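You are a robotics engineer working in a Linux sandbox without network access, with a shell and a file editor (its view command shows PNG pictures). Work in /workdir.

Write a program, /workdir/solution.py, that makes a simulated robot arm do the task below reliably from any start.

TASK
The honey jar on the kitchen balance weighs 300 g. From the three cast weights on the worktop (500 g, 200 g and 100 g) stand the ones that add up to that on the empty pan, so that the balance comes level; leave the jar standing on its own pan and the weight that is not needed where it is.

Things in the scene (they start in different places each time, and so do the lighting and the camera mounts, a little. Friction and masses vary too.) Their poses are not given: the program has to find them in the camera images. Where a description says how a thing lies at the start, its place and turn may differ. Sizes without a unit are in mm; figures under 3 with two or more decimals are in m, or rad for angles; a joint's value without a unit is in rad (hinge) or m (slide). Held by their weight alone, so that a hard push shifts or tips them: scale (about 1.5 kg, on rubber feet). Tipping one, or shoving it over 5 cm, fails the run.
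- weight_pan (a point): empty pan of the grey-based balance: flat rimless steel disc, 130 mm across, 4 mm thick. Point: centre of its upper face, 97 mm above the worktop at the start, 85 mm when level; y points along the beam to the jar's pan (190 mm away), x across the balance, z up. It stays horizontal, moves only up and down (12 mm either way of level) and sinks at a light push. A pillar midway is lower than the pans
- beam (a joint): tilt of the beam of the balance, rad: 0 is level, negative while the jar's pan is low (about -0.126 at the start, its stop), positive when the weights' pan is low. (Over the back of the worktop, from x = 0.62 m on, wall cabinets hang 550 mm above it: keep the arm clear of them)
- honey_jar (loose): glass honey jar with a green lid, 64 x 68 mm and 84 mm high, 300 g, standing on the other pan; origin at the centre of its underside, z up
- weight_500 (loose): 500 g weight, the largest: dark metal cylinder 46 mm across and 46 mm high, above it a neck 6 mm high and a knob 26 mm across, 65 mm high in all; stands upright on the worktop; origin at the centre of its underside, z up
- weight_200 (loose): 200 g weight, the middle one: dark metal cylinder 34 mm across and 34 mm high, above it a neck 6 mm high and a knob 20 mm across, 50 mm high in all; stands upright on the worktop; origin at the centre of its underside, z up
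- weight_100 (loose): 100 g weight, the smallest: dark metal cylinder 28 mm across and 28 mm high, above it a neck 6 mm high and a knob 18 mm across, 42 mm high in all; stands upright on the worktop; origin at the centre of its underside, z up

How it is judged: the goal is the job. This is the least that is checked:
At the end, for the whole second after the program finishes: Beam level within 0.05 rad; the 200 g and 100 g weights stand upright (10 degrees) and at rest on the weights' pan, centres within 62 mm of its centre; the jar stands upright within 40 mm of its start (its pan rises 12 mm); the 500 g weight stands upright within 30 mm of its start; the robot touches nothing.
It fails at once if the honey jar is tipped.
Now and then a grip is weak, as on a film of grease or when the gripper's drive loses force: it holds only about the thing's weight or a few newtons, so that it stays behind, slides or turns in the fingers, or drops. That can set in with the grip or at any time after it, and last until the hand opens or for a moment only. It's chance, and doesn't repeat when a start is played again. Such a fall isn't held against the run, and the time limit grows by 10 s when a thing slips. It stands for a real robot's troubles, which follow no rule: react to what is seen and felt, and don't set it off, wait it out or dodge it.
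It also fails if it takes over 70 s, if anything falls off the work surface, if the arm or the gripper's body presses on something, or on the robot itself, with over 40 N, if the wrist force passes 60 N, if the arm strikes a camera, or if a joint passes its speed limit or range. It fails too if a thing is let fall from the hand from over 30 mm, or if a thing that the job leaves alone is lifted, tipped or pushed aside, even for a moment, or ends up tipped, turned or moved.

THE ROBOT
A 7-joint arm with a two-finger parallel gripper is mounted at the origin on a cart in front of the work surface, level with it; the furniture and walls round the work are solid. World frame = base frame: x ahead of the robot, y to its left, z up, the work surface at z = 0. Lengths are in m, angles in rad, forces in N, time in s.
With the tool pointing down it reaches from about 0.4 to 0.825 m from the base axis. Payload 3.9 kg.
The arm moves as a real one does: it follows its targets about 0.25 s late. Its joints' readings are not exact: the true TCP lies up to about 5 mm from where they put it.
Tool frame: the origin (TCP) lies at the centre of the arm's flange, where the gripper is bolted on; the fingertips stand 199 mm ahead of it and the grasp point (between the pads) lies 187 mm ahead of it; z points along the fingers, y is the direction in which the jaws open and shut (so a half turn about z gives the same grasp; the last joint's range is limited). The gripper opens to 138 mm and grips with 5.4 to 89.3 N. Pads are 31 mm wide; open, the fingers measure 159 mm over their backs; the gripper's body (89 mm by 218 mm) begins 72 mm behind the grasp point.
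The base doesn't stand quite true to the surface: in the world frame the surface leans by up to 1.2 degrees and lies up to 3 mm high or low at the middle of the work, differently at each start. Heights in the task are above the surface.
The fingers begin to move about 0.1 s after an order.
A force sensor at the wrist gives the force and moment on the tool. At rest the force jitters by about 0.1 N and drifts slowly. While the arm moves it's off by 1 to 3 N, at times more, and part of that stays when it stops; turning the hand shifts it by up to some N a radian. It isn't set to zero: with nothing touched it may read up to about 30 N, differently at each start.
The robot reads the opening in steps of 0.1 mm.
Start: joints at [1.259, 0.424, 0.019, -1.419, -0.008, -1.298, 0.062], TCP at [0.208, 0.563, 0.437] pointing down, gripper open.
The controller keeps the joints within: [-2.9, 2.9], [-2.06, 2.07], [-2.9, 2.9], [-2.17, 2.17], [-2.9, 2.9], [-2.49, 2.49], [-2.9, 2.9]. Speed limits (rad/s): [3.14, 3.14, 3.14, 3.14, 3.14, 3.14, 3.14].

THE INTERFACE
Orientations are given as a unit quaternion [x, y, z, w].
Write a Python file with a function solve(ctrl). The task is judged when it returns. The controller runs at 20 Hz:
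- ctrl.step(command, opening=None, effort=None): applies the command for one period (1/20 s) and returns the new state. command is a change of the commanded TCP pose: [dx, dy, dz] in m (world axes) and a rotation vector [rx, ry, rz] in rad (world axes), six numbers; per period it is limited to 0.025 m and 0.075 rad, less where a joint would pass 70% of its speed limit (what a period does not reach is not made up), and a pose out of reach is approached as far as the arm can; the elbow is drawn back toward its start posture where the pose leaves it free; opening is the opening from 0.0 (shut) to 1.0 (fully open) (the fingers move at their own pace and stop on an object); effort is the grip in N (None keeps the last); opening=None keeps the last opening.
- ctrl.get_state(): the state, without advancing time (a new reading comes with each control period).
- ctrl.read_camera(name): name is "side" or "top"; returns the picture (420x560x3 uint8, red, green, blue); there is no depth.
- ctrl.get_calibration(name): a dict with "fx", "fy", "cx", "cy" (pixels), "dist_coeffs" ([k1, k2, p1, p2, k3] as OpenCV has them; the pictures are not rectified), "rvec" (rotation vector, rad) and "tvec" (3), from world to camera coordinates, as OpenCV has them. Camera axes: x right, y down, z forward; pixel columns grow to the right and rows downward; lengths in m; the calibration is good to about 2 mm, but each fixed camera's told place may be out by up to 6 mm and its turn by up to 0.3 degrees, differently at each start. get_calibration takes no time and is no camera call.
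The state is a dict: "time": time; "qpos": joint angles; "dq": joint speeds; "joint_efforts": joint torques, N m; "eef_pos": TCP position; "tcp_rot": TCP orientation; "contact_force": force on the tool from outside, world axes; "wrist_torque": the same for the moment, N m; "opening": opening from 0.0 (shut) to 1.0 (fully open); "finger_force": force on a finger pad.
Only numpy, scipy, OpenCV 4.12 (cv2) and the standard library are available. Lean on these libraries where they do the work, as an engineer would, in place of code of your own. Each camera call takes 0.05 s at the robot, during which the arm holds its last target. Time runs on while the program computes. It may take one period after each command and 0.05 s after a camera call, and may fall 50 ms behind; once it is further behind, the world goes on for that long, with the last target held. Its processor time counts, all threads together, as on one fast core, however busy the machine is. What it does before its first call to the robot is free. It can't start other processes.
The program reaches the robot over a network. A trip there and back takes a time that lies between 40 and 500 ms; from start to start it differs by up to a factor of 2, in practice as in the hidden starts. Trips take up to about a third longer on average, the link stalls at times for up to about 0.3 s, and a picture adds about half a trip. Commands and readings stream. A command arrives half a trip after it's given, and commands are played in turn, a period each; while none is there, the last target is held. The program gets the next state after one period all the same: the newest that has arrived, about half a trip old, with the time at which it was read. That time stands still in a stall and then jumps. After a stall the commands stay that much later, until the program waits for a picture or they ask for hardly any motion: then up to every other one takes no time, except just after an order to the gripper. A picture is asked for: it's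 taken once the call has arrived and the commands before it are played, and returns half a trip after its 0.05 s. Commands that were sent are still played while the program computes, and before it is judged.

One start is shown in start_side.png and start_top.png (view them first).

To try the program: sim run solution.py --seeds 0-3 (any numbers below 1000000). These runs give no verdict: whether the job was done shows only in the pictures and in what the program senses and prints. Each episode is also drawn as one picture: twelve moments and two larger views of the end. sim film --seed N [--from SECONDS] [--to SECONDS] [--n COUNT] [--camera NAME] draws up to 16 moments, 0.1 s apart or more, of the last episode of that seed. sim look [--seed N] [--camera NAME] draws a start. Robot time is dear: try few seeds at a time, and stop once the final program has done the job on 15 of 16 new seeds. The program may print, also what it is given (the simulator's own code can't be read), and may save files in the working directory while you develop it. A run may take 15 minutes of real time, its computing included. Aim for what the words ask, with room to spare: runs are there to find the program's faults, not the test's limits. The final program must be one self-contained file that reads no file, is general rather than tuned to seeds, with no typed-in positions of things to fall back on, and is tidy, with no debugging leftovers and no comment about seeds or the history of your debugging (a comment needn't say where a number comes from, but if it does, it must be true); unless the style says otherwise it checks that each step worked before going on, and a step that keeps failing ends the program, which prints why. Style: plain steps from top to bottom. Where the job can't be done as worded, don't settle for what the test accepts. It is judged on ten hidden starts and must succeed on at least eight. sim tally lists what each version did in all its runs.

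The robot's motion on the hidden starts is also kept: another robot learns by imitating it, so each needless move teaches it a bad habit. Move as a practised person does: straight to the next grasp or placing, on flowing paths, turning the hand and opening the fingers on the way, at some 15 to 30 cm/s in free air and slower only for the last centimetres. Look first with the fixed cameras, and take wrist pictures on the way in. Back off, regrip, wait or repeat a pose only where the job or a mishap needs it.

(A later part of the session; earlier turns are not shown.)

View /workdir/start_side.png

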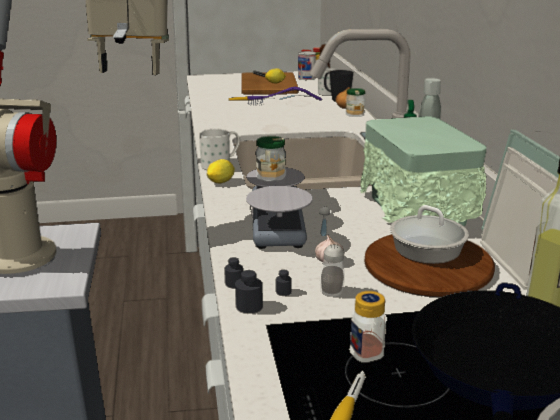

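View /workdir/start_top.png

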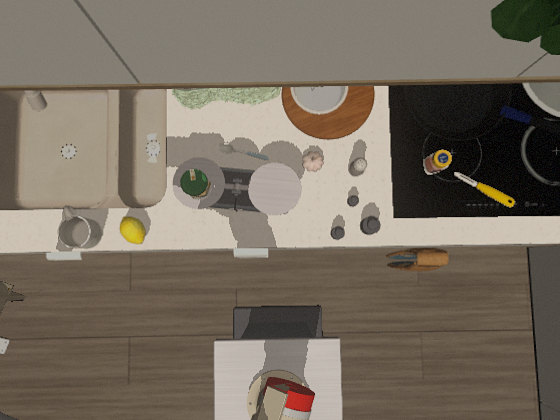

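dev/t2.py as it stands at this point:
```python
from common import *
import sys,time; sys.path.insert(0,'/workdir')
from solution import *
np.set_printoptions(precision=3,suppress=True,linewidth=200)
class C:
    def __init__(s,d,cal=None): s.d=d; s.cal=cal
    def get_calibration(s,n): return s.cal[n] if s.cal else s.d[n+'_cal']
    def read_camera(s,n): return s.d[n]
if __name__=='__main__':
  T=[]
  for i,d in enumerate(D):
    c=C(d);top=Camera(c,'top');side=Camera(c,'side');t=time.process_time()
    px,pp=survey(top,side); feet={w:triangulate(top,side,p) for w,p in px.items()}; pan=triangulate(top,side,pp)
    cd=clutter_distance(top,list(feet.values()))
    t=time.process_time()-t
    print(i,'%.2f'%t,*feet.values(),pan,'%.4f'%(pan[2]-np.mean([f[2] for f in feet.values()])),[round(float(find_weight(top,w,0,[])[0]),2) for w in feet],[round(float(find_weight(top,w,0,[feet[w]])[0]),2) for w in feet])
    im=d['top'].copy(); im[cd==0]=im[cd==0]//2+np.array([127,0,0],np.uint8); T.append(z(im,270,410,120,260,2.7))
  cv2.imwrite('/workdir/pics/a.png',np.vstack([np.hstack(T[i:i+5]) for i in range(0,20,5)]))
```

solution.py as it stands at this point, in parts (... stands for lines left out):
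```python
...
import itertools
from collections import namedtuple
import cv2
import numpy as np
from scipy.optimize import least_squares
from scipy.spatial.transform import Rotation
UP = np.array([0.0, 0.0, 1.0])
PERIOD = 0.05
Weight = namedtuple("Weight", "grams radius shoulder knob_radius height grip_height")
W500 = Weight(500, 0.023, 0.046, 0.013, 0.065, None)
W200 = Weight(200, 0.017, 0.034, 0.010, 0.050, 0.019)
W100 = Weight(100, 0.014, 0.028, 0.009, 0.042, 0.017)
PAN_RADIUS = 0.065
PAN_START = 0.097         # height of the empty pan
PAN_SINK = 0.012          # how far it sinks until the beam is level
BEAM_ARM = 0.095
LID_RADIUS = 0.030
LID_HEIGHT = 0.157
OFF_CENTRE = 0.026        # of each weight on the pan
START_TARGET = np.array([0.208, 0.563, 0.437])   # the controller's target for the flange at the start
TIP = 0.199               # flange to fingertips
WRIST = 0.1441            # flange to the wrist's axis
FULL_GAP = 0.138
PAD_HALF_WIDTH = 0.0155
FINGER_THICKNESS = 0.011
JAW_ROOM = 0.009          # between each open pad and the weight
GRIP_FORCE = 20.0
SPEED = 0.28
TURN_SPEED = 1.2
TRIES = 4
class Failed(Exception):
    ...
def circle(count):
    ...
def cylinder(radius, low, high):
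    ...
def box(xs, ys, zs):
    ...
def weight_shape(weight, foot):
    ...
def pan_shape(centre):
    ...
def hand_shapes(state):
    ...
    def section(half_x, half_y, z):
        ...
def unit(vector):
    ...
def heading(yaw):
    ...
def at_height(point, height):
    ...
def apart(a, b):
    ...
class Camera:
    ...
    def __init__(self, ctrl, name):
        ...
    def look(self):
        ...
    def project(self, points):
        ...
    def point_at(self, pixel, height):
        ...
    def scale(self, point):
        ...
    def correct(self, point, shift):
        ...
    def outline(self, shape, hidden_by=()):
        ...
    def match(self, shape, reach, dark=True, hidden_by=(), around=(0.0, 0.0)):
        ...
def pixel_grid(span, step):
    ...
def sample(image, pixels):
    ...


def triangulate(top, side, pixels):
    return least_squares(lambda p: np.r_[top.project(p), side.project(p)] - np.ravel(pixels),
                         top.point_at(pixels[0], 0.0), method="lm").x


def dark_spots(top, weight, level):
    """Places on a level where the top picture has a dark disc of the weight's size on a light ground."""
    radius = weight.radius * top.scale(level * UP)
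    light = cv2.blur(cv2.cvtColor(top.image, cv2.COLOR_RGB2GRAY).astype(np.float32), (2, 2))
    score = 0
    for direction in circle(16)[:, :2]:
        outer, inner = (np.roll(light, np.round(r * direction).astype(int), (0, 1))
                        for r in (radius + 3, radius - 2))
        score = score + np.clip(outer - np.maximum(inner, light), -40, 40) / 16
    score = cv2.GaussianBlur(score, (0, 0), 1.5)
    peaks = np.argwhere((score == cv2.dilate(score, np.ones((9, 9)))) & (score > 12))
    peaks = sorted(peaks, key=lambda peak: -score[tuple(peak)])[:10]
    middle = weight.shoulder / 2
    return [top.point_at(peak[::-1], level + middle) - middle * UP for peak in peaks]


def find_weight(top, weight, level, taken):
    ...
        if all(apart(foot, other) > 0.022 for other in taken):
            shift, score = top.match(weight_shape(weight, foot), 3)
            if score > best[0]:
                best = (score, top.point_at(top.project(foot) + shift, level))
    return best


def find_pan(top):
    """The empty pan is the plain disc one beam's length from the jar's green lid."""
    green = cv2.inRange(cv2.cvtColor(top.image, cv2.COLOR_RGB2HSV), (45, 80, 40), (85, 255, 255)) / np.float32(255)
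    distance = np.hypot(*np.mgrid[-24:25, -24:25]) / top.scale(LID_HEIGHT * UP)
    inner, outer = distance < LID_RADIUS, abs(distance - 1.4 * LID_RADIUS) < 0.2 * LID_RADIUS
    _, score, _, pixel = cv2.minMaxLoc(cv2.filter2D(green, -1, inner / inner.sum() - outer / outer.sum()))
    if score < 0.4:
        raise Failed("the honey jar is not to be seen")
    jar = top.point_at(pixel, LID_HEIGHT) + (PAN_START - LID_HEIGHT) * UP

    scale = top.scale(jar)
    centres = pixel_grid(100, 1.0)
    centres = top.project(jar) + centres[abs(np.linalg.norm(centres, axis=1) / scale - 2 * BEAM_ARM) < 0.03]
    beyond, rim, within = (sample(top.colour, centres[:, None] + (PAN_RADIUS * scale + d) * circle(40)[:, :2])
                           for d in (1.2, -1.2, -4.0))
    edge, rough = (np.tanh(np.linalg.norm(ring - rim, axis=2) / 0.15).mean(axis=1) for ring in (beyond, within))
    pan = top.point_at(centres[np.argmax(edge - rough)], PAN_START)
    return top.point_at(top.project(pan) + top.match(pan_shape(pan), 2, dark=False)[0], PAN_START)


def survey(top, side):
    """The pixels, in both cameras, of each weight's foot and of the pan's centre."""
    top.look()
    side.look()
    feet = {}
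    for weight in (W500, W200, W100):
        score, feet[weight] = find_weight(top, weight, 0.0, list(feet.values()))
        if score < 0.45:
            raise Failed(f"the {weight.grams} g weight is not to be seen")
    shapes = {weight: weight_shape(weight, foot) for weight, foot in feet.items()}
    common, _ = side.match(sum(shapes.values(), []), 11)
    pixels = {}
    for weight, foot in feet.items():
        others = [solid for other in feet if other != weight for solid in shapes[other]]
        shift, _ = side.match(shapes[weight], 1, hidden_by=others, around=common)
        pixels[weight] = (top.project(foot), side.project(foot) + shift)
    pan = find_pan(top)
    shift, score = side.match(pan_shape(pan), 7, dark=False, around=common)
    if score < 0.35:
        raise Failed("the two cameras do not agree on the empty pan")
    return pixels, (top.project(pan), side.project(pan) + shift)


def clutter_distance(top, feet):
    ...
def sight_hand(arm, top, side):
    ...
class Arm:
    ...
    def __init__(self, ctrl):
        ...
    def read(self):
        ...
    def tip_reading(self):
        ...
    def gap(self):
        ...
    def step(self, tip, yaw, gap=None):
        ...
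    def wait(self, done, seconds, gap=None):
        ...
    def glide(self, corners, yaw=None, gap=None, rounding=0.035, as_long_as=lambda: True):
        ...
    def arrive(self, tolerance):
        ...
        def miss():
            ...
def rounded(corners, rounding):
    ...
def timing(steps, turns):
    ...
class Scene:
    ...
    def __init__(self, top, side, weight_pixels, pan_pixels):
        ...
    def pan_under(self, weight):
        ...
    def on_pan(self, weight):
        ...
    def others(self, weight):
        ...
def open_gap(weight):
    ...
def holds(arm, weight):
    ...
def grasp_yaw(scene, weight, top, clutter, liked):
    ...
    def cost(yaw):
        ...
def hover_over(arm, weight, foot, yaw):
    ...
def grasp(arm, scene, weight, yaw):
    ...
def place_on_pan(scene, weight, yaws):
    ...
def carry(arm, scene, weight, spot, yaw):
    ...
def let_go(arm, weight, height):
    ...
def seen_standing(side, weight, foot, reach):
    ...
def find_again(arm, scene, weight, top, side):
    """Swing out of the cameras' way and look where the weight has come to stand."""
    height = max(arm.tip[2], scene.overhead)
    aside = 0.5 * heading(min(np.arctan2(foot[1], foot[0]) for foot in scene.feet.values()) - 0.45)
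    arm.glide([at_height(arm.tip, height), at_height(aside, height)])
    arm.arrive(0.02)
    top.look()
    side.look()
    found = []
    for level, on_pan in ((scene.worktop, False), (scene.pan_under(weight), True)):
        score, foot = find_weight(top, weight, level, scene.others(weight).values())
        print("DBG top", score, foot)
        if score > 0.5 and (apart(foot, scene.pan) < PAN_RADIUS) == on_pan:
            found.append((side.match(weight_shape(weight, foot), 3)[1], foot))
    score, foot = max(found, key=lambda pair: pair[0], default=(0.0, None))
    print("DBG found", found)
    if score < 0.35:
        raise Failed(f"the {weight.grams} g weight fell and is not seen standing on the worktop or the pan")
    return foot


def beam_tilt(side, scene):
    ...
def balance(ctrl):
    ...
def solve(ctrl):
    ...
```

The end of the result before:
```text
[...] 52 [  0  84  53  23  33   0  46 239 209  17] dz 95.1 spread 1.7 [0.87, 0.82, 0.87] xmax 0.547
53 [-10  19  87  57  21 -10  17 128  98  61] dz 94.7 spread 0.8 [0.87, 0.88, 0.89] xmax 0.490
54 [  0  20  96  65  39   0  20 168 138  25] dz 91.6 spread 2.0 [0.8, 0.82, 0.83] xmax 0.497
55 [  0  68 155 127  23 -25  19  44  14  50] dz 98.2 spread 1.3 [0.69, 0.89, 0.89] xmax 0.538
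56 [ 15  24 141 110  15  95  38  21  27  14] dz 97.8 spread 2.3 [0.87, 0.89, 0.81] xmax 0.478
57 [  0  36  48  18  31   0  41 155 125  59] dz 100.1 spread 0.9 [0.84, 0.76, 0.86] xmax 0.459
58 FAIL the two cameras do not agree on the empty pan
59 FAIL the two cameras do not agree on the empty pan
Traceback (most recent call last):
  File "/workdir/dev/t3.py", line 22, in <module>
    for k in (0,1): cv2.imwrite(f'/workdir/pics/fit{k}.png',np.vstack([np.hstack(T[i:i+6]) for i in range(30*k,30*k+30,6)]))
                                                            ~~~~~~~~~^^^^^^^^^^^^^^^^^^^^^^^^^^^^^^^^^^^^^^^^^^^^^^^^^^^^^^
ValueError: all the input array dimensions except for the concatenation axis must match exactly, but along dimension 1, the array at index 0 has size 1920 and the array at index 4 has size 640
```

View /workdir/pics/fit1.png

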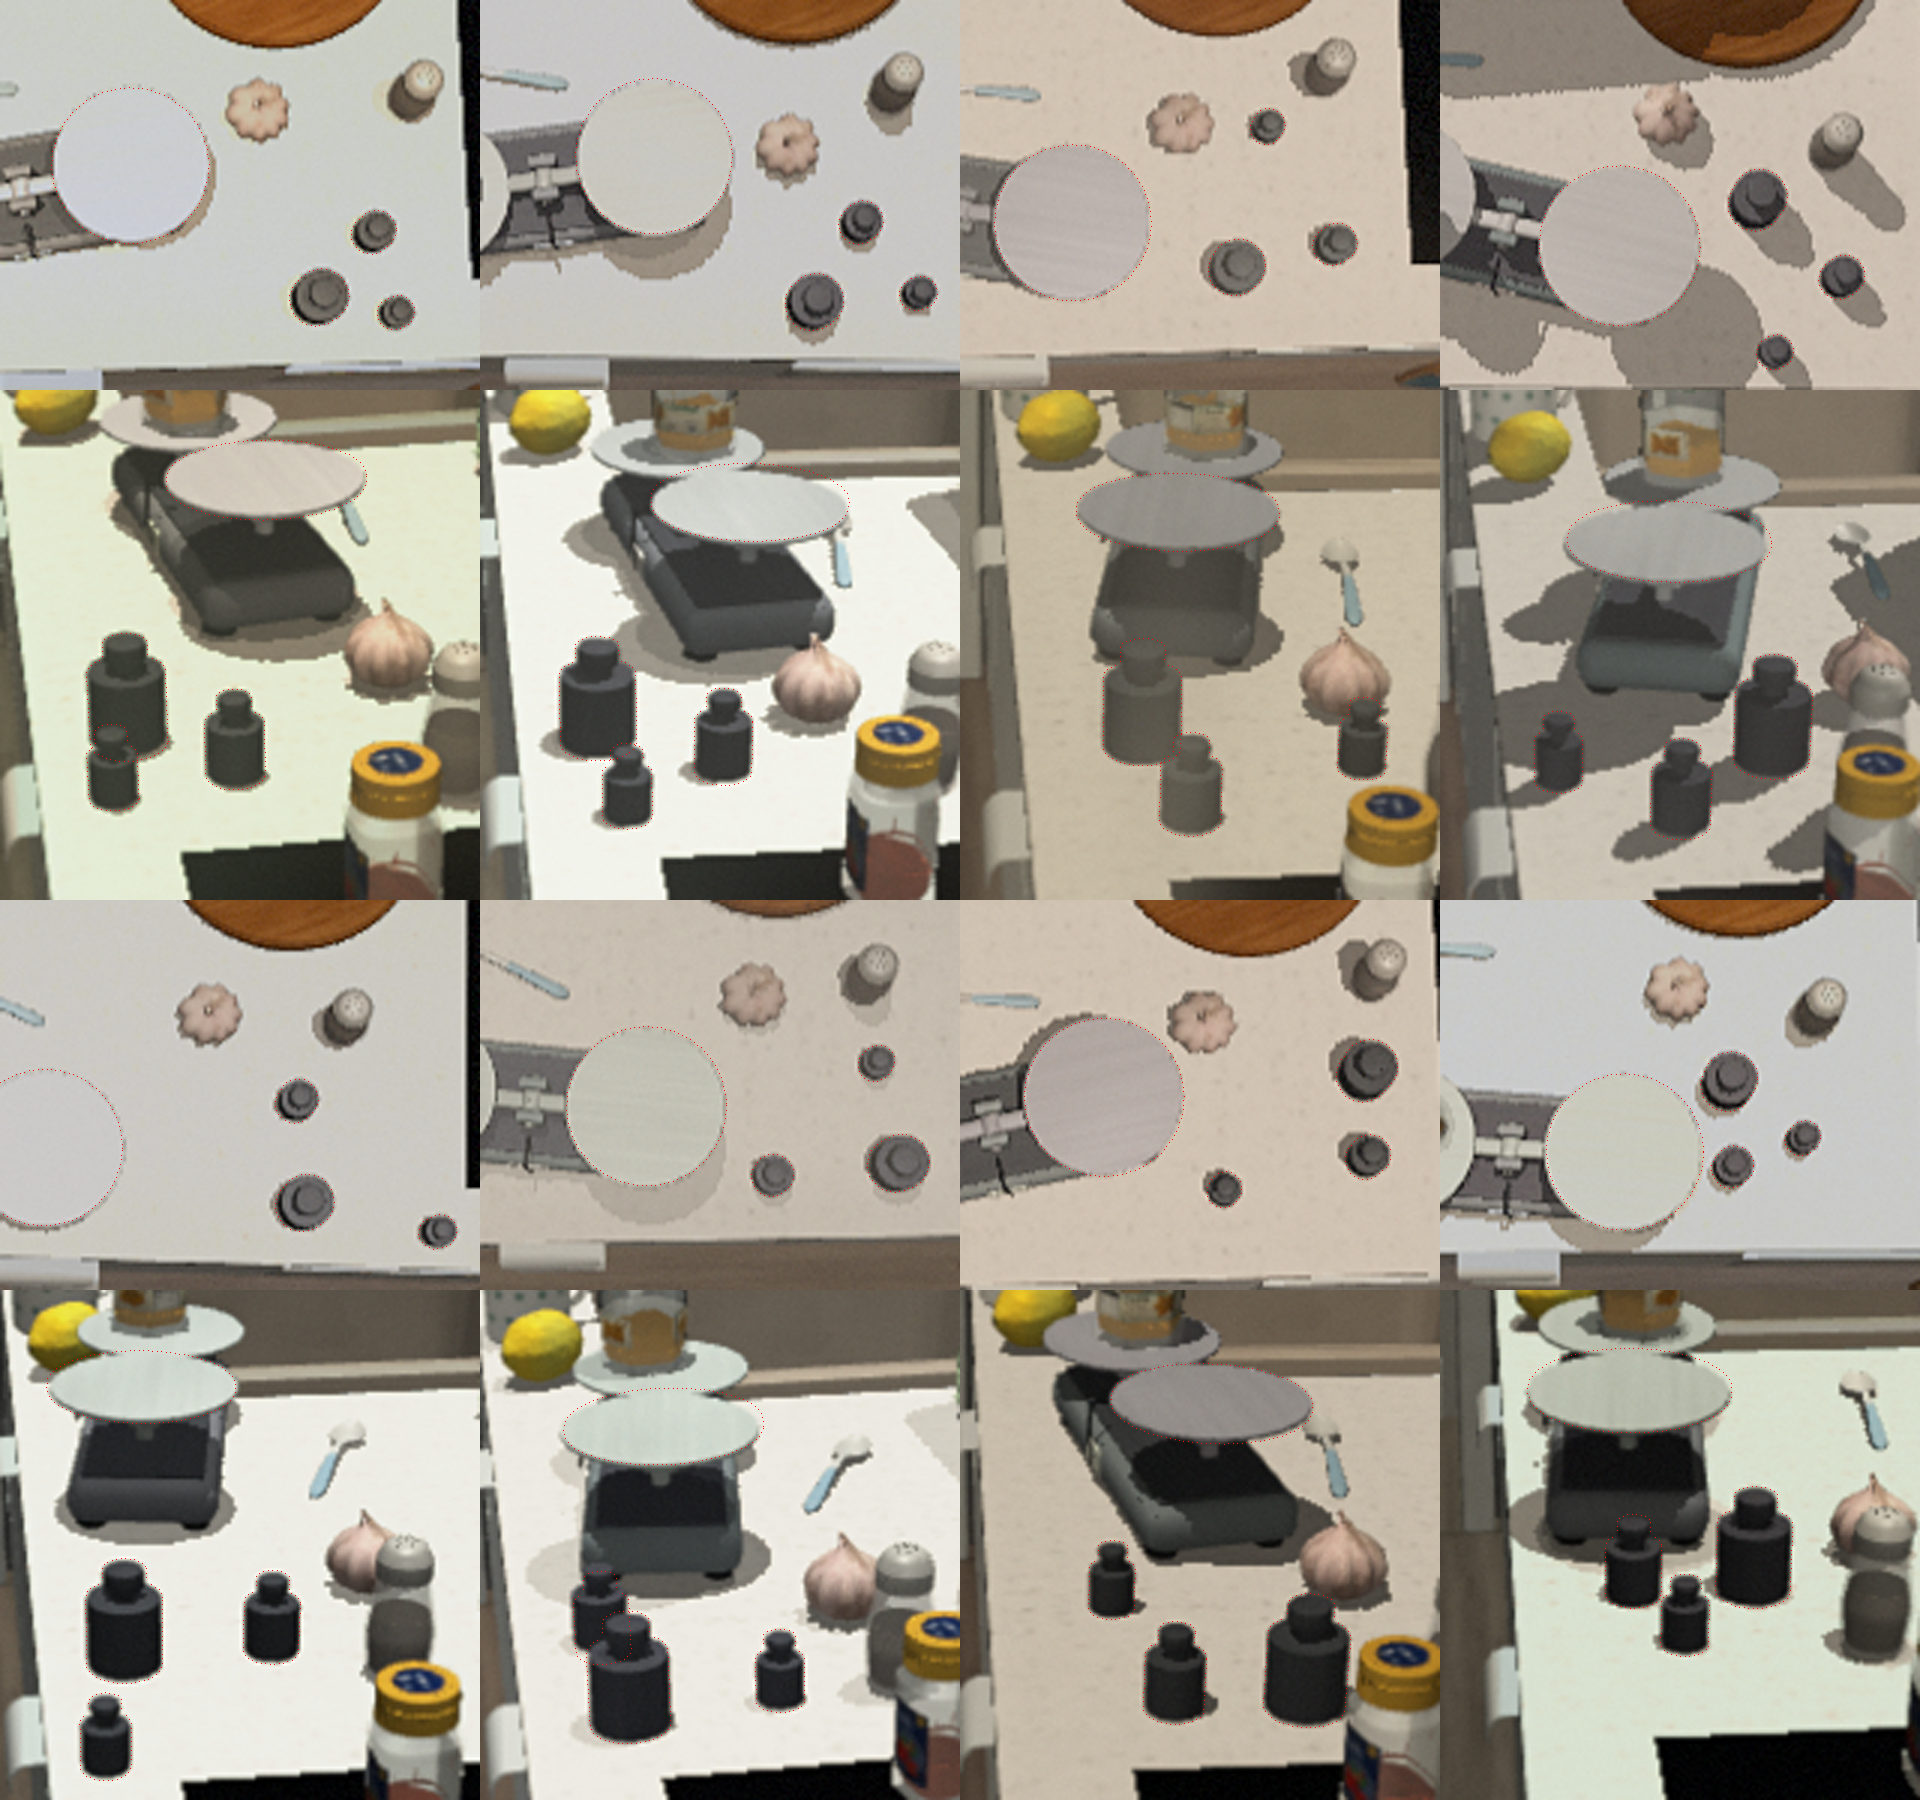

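```bash
cd /workdir; cat > dev/h.py <<'E'
from t2 import *
A=[]
for i in (23,35,58,59):
    d=D[i];c=C(d);top=Camera(c,'top');top.look()
    a=d['top'].copy()
    try:
        p=find_pan(top);print(p)
        for q in top.outline(pan_shape(p))[0]: cv2.circle(a,tuple(np.round(q).astype(int)),0,(255,0,0),-1)
    except Failed as e: print(e)
    A.append(np.vstack([z(a,150,390,90,270,2),z(d['side'],170,410,110,350,2)]))
cv2.imwrite('/workdir/pics/a.png',np.hstack(A))
E
python3 dev/h.py
```

View /workdir/pics/a.png

```text
the honey jar is not to be seen
the honey jar is not to be seen
[ 0.858 -0.51   0.097]
[ 0.84  -0.563  0.097]
```

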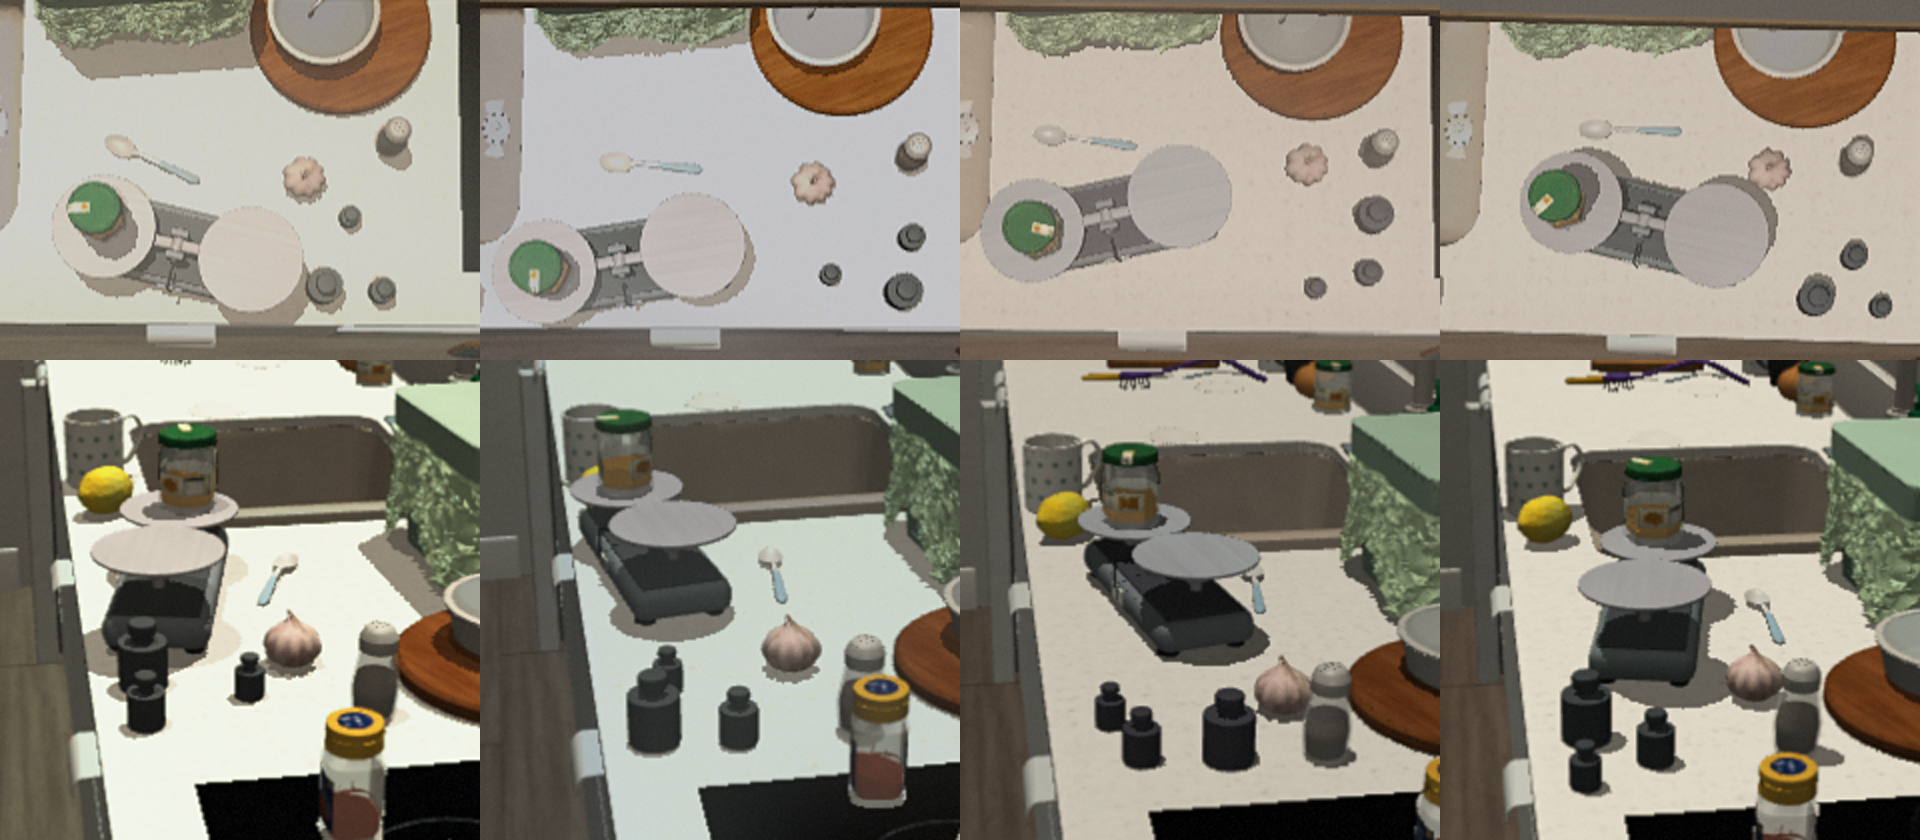

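```bash
cd /workdir; python3 - <<'E'
s=open('solution.py').read()
def rep(a,b):
    global s
    assert s.count(a)==1,a
    s=s.replace(a,b)
rep('''    green = cv2.inRange(cv2.cvtColor(top.image, cv2.COLOR_RGB2HSV), (45, 80, 40), (85, 255, 255)) / np.float32(255)
''','''    red, green, blue = cv2.split(top.image.astype(np.float32))
    greenness = np.clip(green - np.maximum(red, blue), 0, None)
''')
rep("cv2.filter2D(green, -1,","cv2.filter2D(greenness, -1,")
rep("    if score < 0.4:\n","    if score < 10:\n")
open('solution.py','w').write(s)
E
cat > dev/i.py <<'E'
from t2 import *
o=[]
for i,d in enumerate(D):
    c=C(d);top=Camera(c,'top');top.look()
    r,g,b=cv2.split(top.image.astype(np.float32));G=np.clip(g-np.maximum(r,b),0,None)
    distance = np.hypot(*np.mgrid[-24:25, -24:25]) / top.scale(LID_HEIGHT * UP)
    inner, outer = distance < LID_RADIUS, abs(distance - 1.4 * LID_RADIUS) < 0.2 * LID_RADIUS
    f=cv2.filter2D(G,-1,inner/inner.sum()-outer/outer.sum());_,s,_,p=cv2.minMaxLoc(f);cv2.circle(f,p,25,0,-1)
    pan=find_pan(top); j=top.point_at(p,.157)
    o.append((s,f.max(),apart(pan,j)))
o=np.array(o);print(o.min(0),o.max(0),(o[:,0]/o[:,1]).min())
E
python3 dev/i.py; OMP_NUM_THREADS=1 python3 dev/t3.py | grep -E "FAIL|^(23|35|58|59) "
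```

View /workdir/pics/fit1.png

```text
[21.808  4.469  0.179] [46.045 16.316  0.201] 1.7435601541952361
23 [ 0 16 71 41 37  0 53 44 16 15] dz 99.3 spread 7.2 [0.63, 0.75, 0.75] xmax 0.517
35 [  0  37 179 149  70   0  35  78  47  60] dz 95.0 spread 1.0 [0.87, 0.87, 0.87] xmax 0.499
58 [  0  17 153 123  49   0  17 103  76  40] dz 93.9 spread 0.9 [0.77, 0.8, 0.79] xmax 0.539
59 [  0  19  77  47  92   0  28 126  96  31] dz 96.1 spread 1.7 [0.78, 0.87, 0.9] xmax 0.504
```

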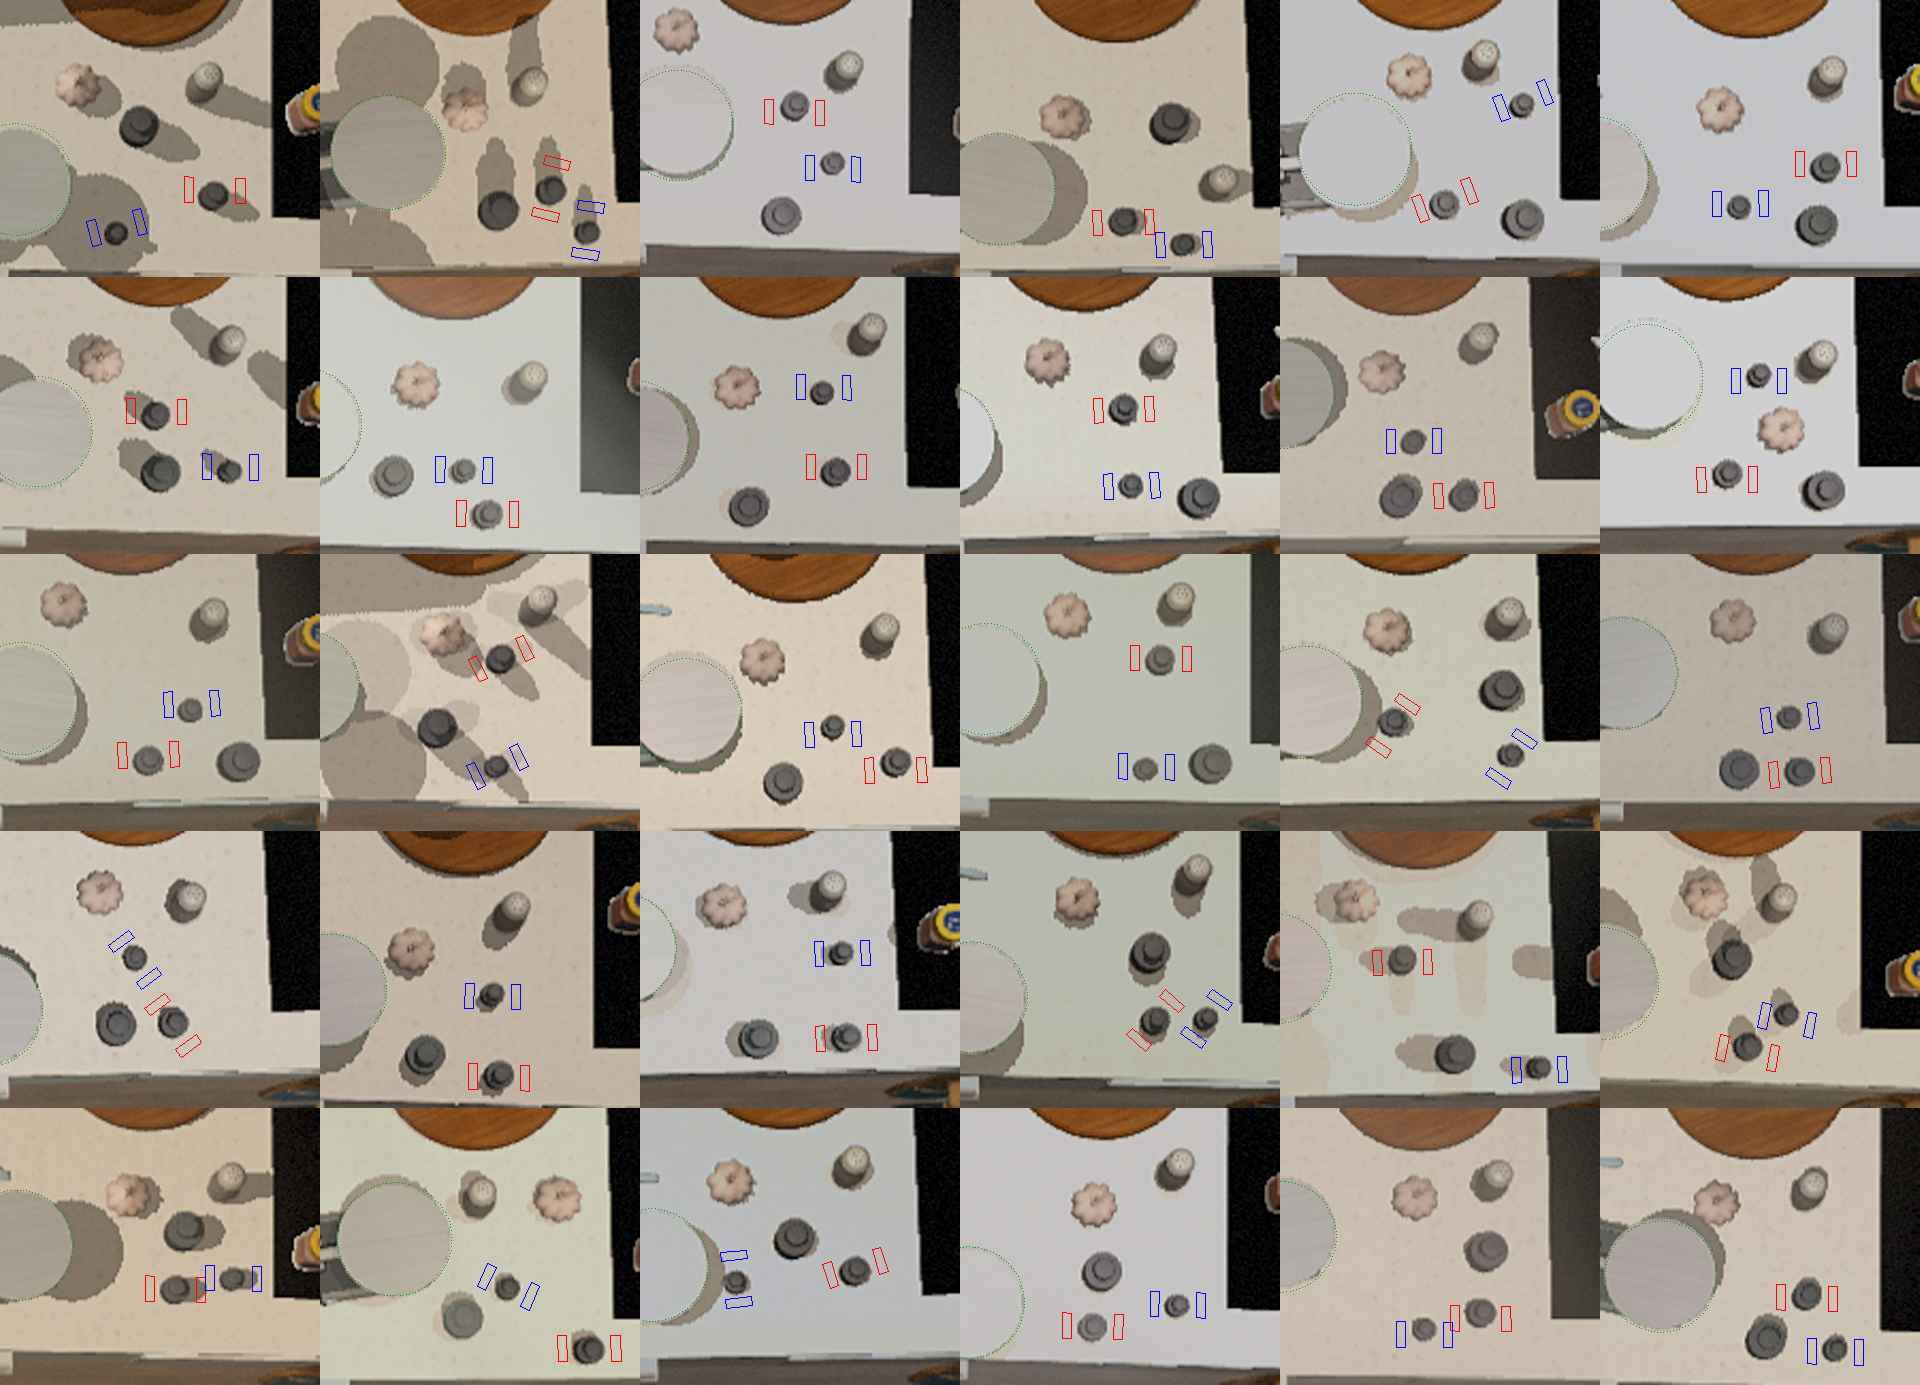

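```bash
cd /workdir; cat > dev/j.py <<'E'
from t2 import *
rows=[]
for i,d in enumerate(D):
    c=C(d);top=Camera(c,'top');side=Camera(c,'side');px=survey(top,side);sc=Scene(top,side,*px)
    taken=[]
    for w in (W500,W200,W100):
        s,f=find_weight(top,w,0,taken); taken.append(f); s2,f2=find_weight(top,w,0,taken)
        rank=np.argmin([apart(f,x) for x in dark_spots(top,w,0)])
        rows.append((s-s2,i,w.grams,s,s2,f2,rank))
    if i==23: print(sc.feet.values())
for r in sorted(rows,key=lambda r:r[0])[:14]: print(*r)
print('max rank',max(r[-1] for r in rows))
d=D[23];c=C(d);top=Camera(c,'top');side=Camera(c,'side');px=survey(top,side);sc=Scene(top,side,*px)
a=z(d['top'],280,370,180,260,8);b=z(d['side'],190,320,220,320,6.4)
for w,(pt,ps) in px[0].items():
    for v,im,o,k,p in((top,a,(280,180),8,pt),(side,b,(190,220),6.4,ps)):
        for q in v.outline(weight_shape(w,sc.feet[w]))[0]+p-v.project(sc.feet[w]): cv2.circle(im,tuple(np.round((q-o+.5)*k).astype(int)),1,(0,0,255),-1)
cv2.imwrite('/workdir/pics/a.png',np.hstack([a,b]))
E
OMP_NUM_THREADS=1 python3 dev/j.py
```

View /workdir/pics/a.png

```text
dict_values([array([ 0.425, -0.129, -0.01 ]), array([ 0.42 , -0.205, -0.002]), array([ 0.517, -0.164, -0.004])])
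0.046383083 48 500 0.7990152 0.75263214 [ 0.586 -0.201  0.   ] 0
0.07763094 3 100 0.89493823 0.8173073 [ 0.785 -0.034  0.   ] 0
0.105027795 29 100 0.89791816 0.79289037 [ 0.79  -0.039  0.   ] 0
0.10807079 3 200 0.7510663 0.64299554 [ 0.788 -0.036  0.   ] 1
0.16421819 11 100 0.82626706 0.6620489 [0.483 0.043 0.   ] 1
0.17749798 29 500 0.8216899 0.6441919 [ 0.604 -0.268  0.   ] 0
0.18460739 40 500 0.7303051 0.5456977 [ 0.617 -0.241  0.   ] 0
0.19661641 22 200 0.76540303 0.5687866 [ 0.53  -0.146  0.   ] 0
0.19900715 6 100 0.8071299 0.60812277 [0.045 0.016 0.   ] 0
0.2035951 54 100 0.8374369 0.6338418 [ 0.786 -0.037  0.   ] 0
0.21227044 4 100 0.8647856 0.6525152 [0.037 0.018 0.   ] 0
0.21277064 3 500 0.844972 0.6322014 [ 0.478 -0.325  0.   ] 0
0.21387297 58 500 0.7702864 0.5564134 [ 0.622 -0.236  0.   ] 0
0.22985733 35 100 0.87051994 0.6406626 [0.045 0.014 0.   ] 0
max rank 1
```

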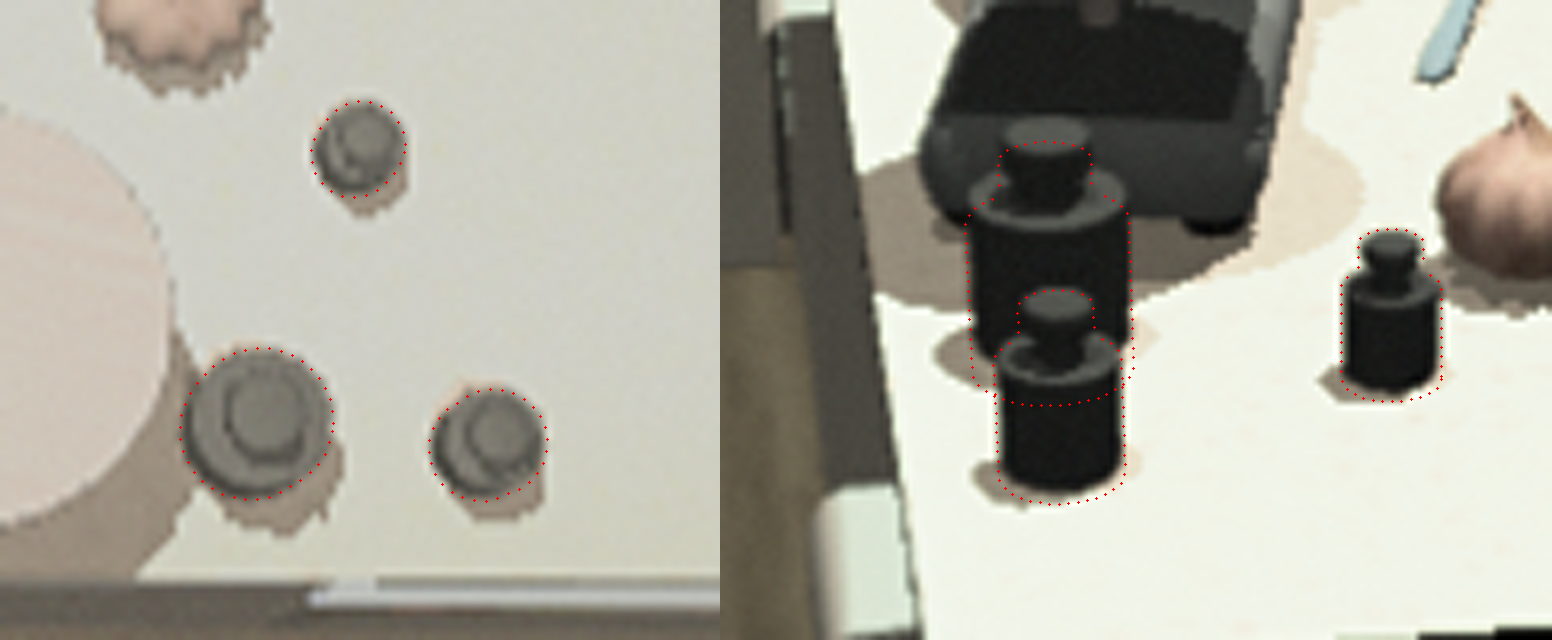

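```bash
cd /workdir; python3 - <<'E'
s=open('solution.py').read()
def rep(a,b):
    global s
    assert s.count(a)==1,a
    s=s.replace(a,b)
a=s.index("def dark_spots("); b=s.index("def find_pan(")
s=s[:a]+'''def within_reach(top):
    """The part of the top picture where the arm can work."""
    mask = np.zeros(top.grey.shape, np.float32)
    cv2.fillConvexPoly(mask, top.project(0.75 * circle(64)).astype(np.int32), 1)
    cv2.fillConvexPoly(mask, top.project(0.35 * circle(64)).astype(np.int32), 0)
    return mask


def dark_spots(top, weight, level):
    """The weight's likeliest feet on a level, with how much each looks like a dark disc of its size."""
    radius = weight.radius * top.scale(level * UP)
    light = cv2.blur(cv2.cvtColor(top.image, cv2.COLOR_RGB2GRAY).astype(np.float32), (3, 3))
    score = 0
    for direction in circle(16)[:, :2]:
        outer, inner = (np.roll(light, np.round(r * direction).astype(int), (0, 1)) for r in (radius + 3, radius - 2))
        score = score + np.tanh((outer - np.maximum(inner, light)) / 35) / 16
    score = cv2.GaussianBlur(score, (0, 0), 1.0) * within_reach(top)
    peaks = np.argwhere((score == cv2.dilate(score, np.ones((9, 9)))) & (score > 0.3))
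    peaks = sorted(peaks, key=lambda peak: -score[tuple(peak)])[:8]
    middle = weight.shoulder / 2
    return [(top.point_at(peak[::-1], level + middle) - middle * UP, score[tuple(peak)]) for peak in peaks]


def find_weight(top, weight, level, taken):
    """Where the top picture best shows this weight upright on a level: (score, foot)."""
    best = (0.0, None)
    for foot, darkness in dark_spots(top, weight, level):
        if all(apart(foot, other) > 0.022 for other in taken):
            shift, fit = top.match(weight_shape(weight, foot), 3)
            if (fit + darkness) / 2 > best[0]:
                best = ((fit + darkness) / 2, top.point_at(top.project(foot) + shift, level))
    return best


'''+s[b:]
a=s.index("    shapes = {weight: weight_shape"); b=s.index("    pan = find_pan(top)")
s=s[:a]+'''    common, score = side.match([solid for weight, foot in feet.items() for solid in weight_shape(weight, foot)], 11)
    if score < 0.35:
        raise Failed("the two cameras do not agree on the weights")
    pixels = {weight: (top.project(foot), side.project(foot) + common) for weight, foot in feet.items()}
'''+s[b:]
rep("greenness = np.clip(green - np.maximum(red, blue), 0, None)","greenness = np.clip(green - np.maximum(red, blue), 0, None) * within_reach(top)")
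open('solution.py','w').write(s)
E
sed -i 's/for x in dark_spots/for x,_ in dark_spots/' dev/j.py; sed -i "s/^print('max rank'/print('min true',min(r[3] for r in rows));print('max rank'/" dev/j.py; sed -i 's/,0,None)$/,0,None)*within_reach(top)/' dev/i.py
OMP_NUM_THREADS=1 python3 dev/j.py; python3 dev/i.py; OMP_NUM_THREADS=1 python3 dev/t3.py | awk '{for(i=1;i<=NF;i++) if($i=="dz") printf "%s/%s ",$(i+1),$(i+3)} /FAIL/{print}'
```

```text
dict_values([array([ 0.425, -0.129, -0.006]), array([ 0.42 , -0.205, -0.006]), array([ 0.517, -0.164, -0.006])])
0.034962773 3 200 0.7875192 0.75255644 [ 0.495 -0.212  0.   ] 1
0.11207795 22 200 0.8594521 0.7473742 [ 0.53  -0.146  0.   ] 0
0.14021653 11 100 0.8657971 0.7255806 [0.483 0.043 0.   ] 1
0.14138085 48 500 0.8882768 0.74689597 [ 0.586 -0.201  0.   ] 0
0.14487922 49 200 0.908463 0.7635838 [ 0.505 -0.179  0.   ] 0
0.15412122 21 200 0.9106882 0.756567 [ 0.629 -0.247  0.   ] 0
0.15758884 57 200 0.8449446 0.68735576 [ 0.619 -0.226  0.   ] 0
0.15993708 46 200 0.8485012 0.6885641 [ 0.438 -0.266  0.   ] 0
0.16026741 23 500 0.741591 0.58132356 [ 0.42  -0.212  0.   ] 0
0.16448885 23 200 0.8555025 0.69101363 [ 0.515 -0.167  0.   ] 0
0.16593122 22 500 0.7943054 0.62837416 [ 0.439 -0.189  0.   ] 0
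0.16744304 49 500 0.88088065 0.7134376 [ 0.591 -0.191  0.   ] 0
0.17045009 54 200 0.8505136 0.6800635 [ 0.472 -0.262  0.   ] 0
0.17605531 51 200 0.9256321 0.7495768 [ 0.448 -0.26   0.   ] 0
min true 0.741591
max rank 1
[21.808  0.14   0.179] [46.045  1.95   0.201] 23.610206152684945
102.0/0.2 97.3/1.1 96.0/0.7 100.9/0.1 97.7/0.0 103.8/0.2 97.1/1.0 101.6/0.1 96.1/0.3 96.5/0.0 98.4/0.4 95.6/0.1 95.5/0.0 99.0/0.0 95.4/0.7 95.5/0.2 101.0/0.6 100.2/0.6 100.5/0.2 100.1/1.0 102.0/0.0 95.3/0.5 99.5/1.1 100.0/0.4 98.8/0.4 97.9/0.9 99.5/0.6 93.4/0.0 92.0/1.1 101.0/0.3 95.0/0.4 96.1/0.9 99.7/0.1 96.0/0.5 93.0/0.6 94.9/0.3 98.9/0.3 98.8/0.1 99.7/0.5 100.4/0.0 98.2/0.2 96.1/0.5 96.0/0.4 100.5/0.1 97.8/0.2 97.7/0.3 92.1/0.5 99.1/0.2 99.0/0.6 97.7/0.1 100.1/0.6 96.7/0.2 95.2/1.3 94.2/0.7 92.6/0.5 98.4/0.4 97.4/0.4 100.3/0.3 93.8/0.0 96.8/0.4
```

```bash
cd /workdir; python3 - <<'E'
s=open('solution.py').read()
def rep(a,b):
    global s
    assert s.count(a)==1,a
    s=s.replace(a,b)
a=s.index("def dark_spots("); b=s.index("def find_pan(")
s=s[:a]+'''def weight_candidates(top, weight, level):
    """Where the top picture may show this weight upright on a level: a list of (score, foot).
    The score counts how much the place looks like a dark disc and how well the outline fits."""
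    radius = weight.radius * top.scale(level * UP)
    light = cv2.blur(cv2.cvtColor(top.image, cv2.COLOR_RGB2GRAY).astype(np.float32), (3, 3))
    disc = 0
    for direction in circle(16)[:, :2]:
        outer, inner = (np.roll(light, np.round(r * direction).astype(int), (0, 1)) for r in (radius + 3, radius - 2))
        disc = disc + np.tanh((outer - np.maximum(inner, light)) / 35) / 16
    disc = cv2.GaussianBlur(disc, (0, 0), 1.0) * within_reach(top)
    peaks = np.argwhere((disc == cv2.dilate(disc, np.ones((9, 9)))) & (disc > 0.3))
    candidates = []
    for row, column in sorted(peaks, key=lambda peak: -disc[tuple(peak)])[:8]:
        foot = at_height(top.point_at((column, row), level + weight.shoulder / 2), level)
        shift, fit = top.match(weight_shape(weight, foot), 3)
        candidates.append(((fit + disc[row, column]) / 2, top.point_at(top.project(foot) + shift, level)))
    return [(score, foot) for score, foot in candidates if score > 0.5]


def find_weights(top):
    """The feet of the three weights: the three separate places that suit them best together."""
    weights = (W500, W200, W100)
    choices = [choice for choice in itertools.product(*(weight_candidates(top, weight, 0.0) for weight in weights))
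               if all(apart(a, b) > 0.025 for (_, a), (_, b) in itertools.combinations(choice, 2))]
    if not choices:
        raise Failed("the three weights are not to be seen")
    best = max(choices, key=lambda choice: sum(score for score, _ in choice))
    return {weight: foot for weight, (_, foot) in zip(weights, best)}


'''+s[b:]
a=s.index("    feet = {}\n"); b=s.index("    common, score =")
s=s[:a]+"    feet = find_weights(top)\n"+s[b:]
a=s.index("        score, foot = find_weight(top, weight, level"); b=s.index("    score, foot = max(found")
s=s[:a]+'''        for score, foot in weight_candidates(top, weight, level):
            free = all(apart(foot, other) > 0.025 for other in scene.others(weight).values())
            if free and (apart(foot, scene.pan) < PAN_RADIUS) == on_pan:
                found.append(((score + side.match(weight_shape(weight, foot), 3)[1]) / 2, foot))
'''+s[b:]
rep('''    if score < 0.35:
        raise Failed(f"the {weight.grams} g weight fell''','''    if score < 0.6:
        raise Failed(f"the {weight.grams} g weight fell''')
open('solution.py','w').write(s)
E
cat > dev/k.py <<'E'
from t2 import *
m=[];f2=[]
for i,d in enumerate(D):
    c=C(d);top=Camera(c,'top');side=Camera(c,'side');t=time.process_time();px=survey(top,side);t=time.process_time()-t
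    ch=sorted((sum(s for s,_ in c) for c in itertools.product(*(weight_candidates(top,w,0.) for w in (W500,W200,W100))) if all(apart(a,b)>.025 for (_,a),(_,b) in itertools.combinations(c,2))),reverse=True)+[0]
    m.append(ch[0]-ch[1])
    sc=Scene(top,side,*px); side.correct(sc.feet[W200],px[0][W200][1]-side.project(top.point_at(px[0][W200][0],0)))
    for w in (W200,W100):
        L=[((s+side.match(weight_shape(w,f),3)[1])/2,apart(f,sc.feet[w])<.025) for s,f in weight_candidates(top,w,0.) if all(apart(f,o)>.025 for o in sc.others(w).values())]
        f2.append((max(s for s,t in L if t),max([s for s,t in L if not t]+[0])))
print(np.sort(m)[:6],t);f2=np.array(f2);print(np.sort(f2[:,0])[:8],np.sort(f2[:,1])[-8:])
E
OMP_NUM_THREADS=1 python3 dev/k.py
mk(){ cat solution.py dev/wrap.py > dev/$1.py; cat >> dev/$1.py <<E
_st={'n':0,'t':None}
def HOOK(r,o):
    if not r.log: return o
    s=r.log[-1][2]
    if _st['t'] is None and s['finger_force']>10 and abs(s['opening']*138-$2)<2 and ($3):
        _st['t']=0
    if _st['t'] is not None and _st['t']<2:
        _st['t']+=1; return ($2+4)/138 if _st['t']==1 else o
    return o
E
}
mk dropA 34 "s['eef_pos'][2]>0.255"; mk dropB 28 "s['eef_pos'][1]>-0.11 and s['eef_pos'][2]>0.3"
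sim run dev/dropA.py --seeds 9; sim run dev/dropB.py --seeds 10
```

```text
[0.14  0.141 0.154 0.158 0.167 0.181] 0.10689564099999949
[0.655 0.665 0.666 0.675 0.684 0.691 0.715 0.716] [0.617 0.618 0.626 0.642 0.652 0.657 0.659 0.661]
seed 9: ran (11.86 s, 0.12 s of it while the program computed)
  peaks (forces smoothed over 0.04 s; joint_speed as a share of its limit): {'wrist_N': 11.69, 'joint_speed': 0.21}
  printed:
    DBG dict_values([array([ 0.4302, -0.1576, -0.0016]), array([ 0.5011, -0.1994, -0.0016]), array([ 0.4402, -0.2495, -0.0016])]) [ 0.542  -0.0195  0.0949] [0. 0.]
    the 200 g weight slipped
    DBG found [(np.float32(0.5234618), array([ 0.6179, -0.2268, -0.0016])), (np.float32(0.52867347), array([ 0.5221, -0.1015, -0.0016])), (np.float32(0.24067944), array([ 0.4208,  0.4624, -0.0016])), (np.float32(0.29283902), array([ 0.5591,  0.0997, -0.0016])), (np.float32(0.40342426), array([ 0.5663,  0.0639, -0.0016])), (np.float32(0.34414285), array([ 0.4329,  0.5314, -0.0016]))]
    stopped: the 200 g weight fell and is not seen standing on the worktop or the pan
seed 9 drawn, picture: /workdir/pics/film_73_9.png
1 run
seed 10: ran (19.03 s, 0.13 s of it while the program computed)
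  peaks (forces smoothed over 0.04 s; joint_speed as a share of its limit): {'wrist_N': 15.17, 'joint_speed': 0.21}
  printed:
    DBG dict_values([array([ 0.4538, -0.1453, -0.0003]), array([ 0.4719, -0.2328, -0.0006]), array([ 0.5784, -0.1783, -0.0003])]) [ 0.489  -0.0047  0.098 ] [ 0. -5.]
    DBG seen 200 [ 0.6 -0.8] 0.41961163
    the 100 g weight slipped
    DBG found [(np.float32(0.49121904), array([ 0.6193, -0.2264, -0.0004])), (np.float32(0.34709457), array([ 0.4479,  0.4705, -0.0004])), (np.float32(0.4011584), array([ 0.5062,  0.3718, -0.0004])), (np.float32(0.7366483), array([ 0.5292, -0.0223,  0.086 ]))]
    DBG pan [(array([-0.4,  0.2]), np.float32(0.74025655)), (array([ 0.8, -0.6]), np.float32(0.72908163)), (array([-0.4,  0.2]), np.float32(0.62691003))]
    both weights stand on the pan, beam at +0.004 rad
seed 10 drawn, picture: /workdir/pics/film_74_10.png
1 run
```

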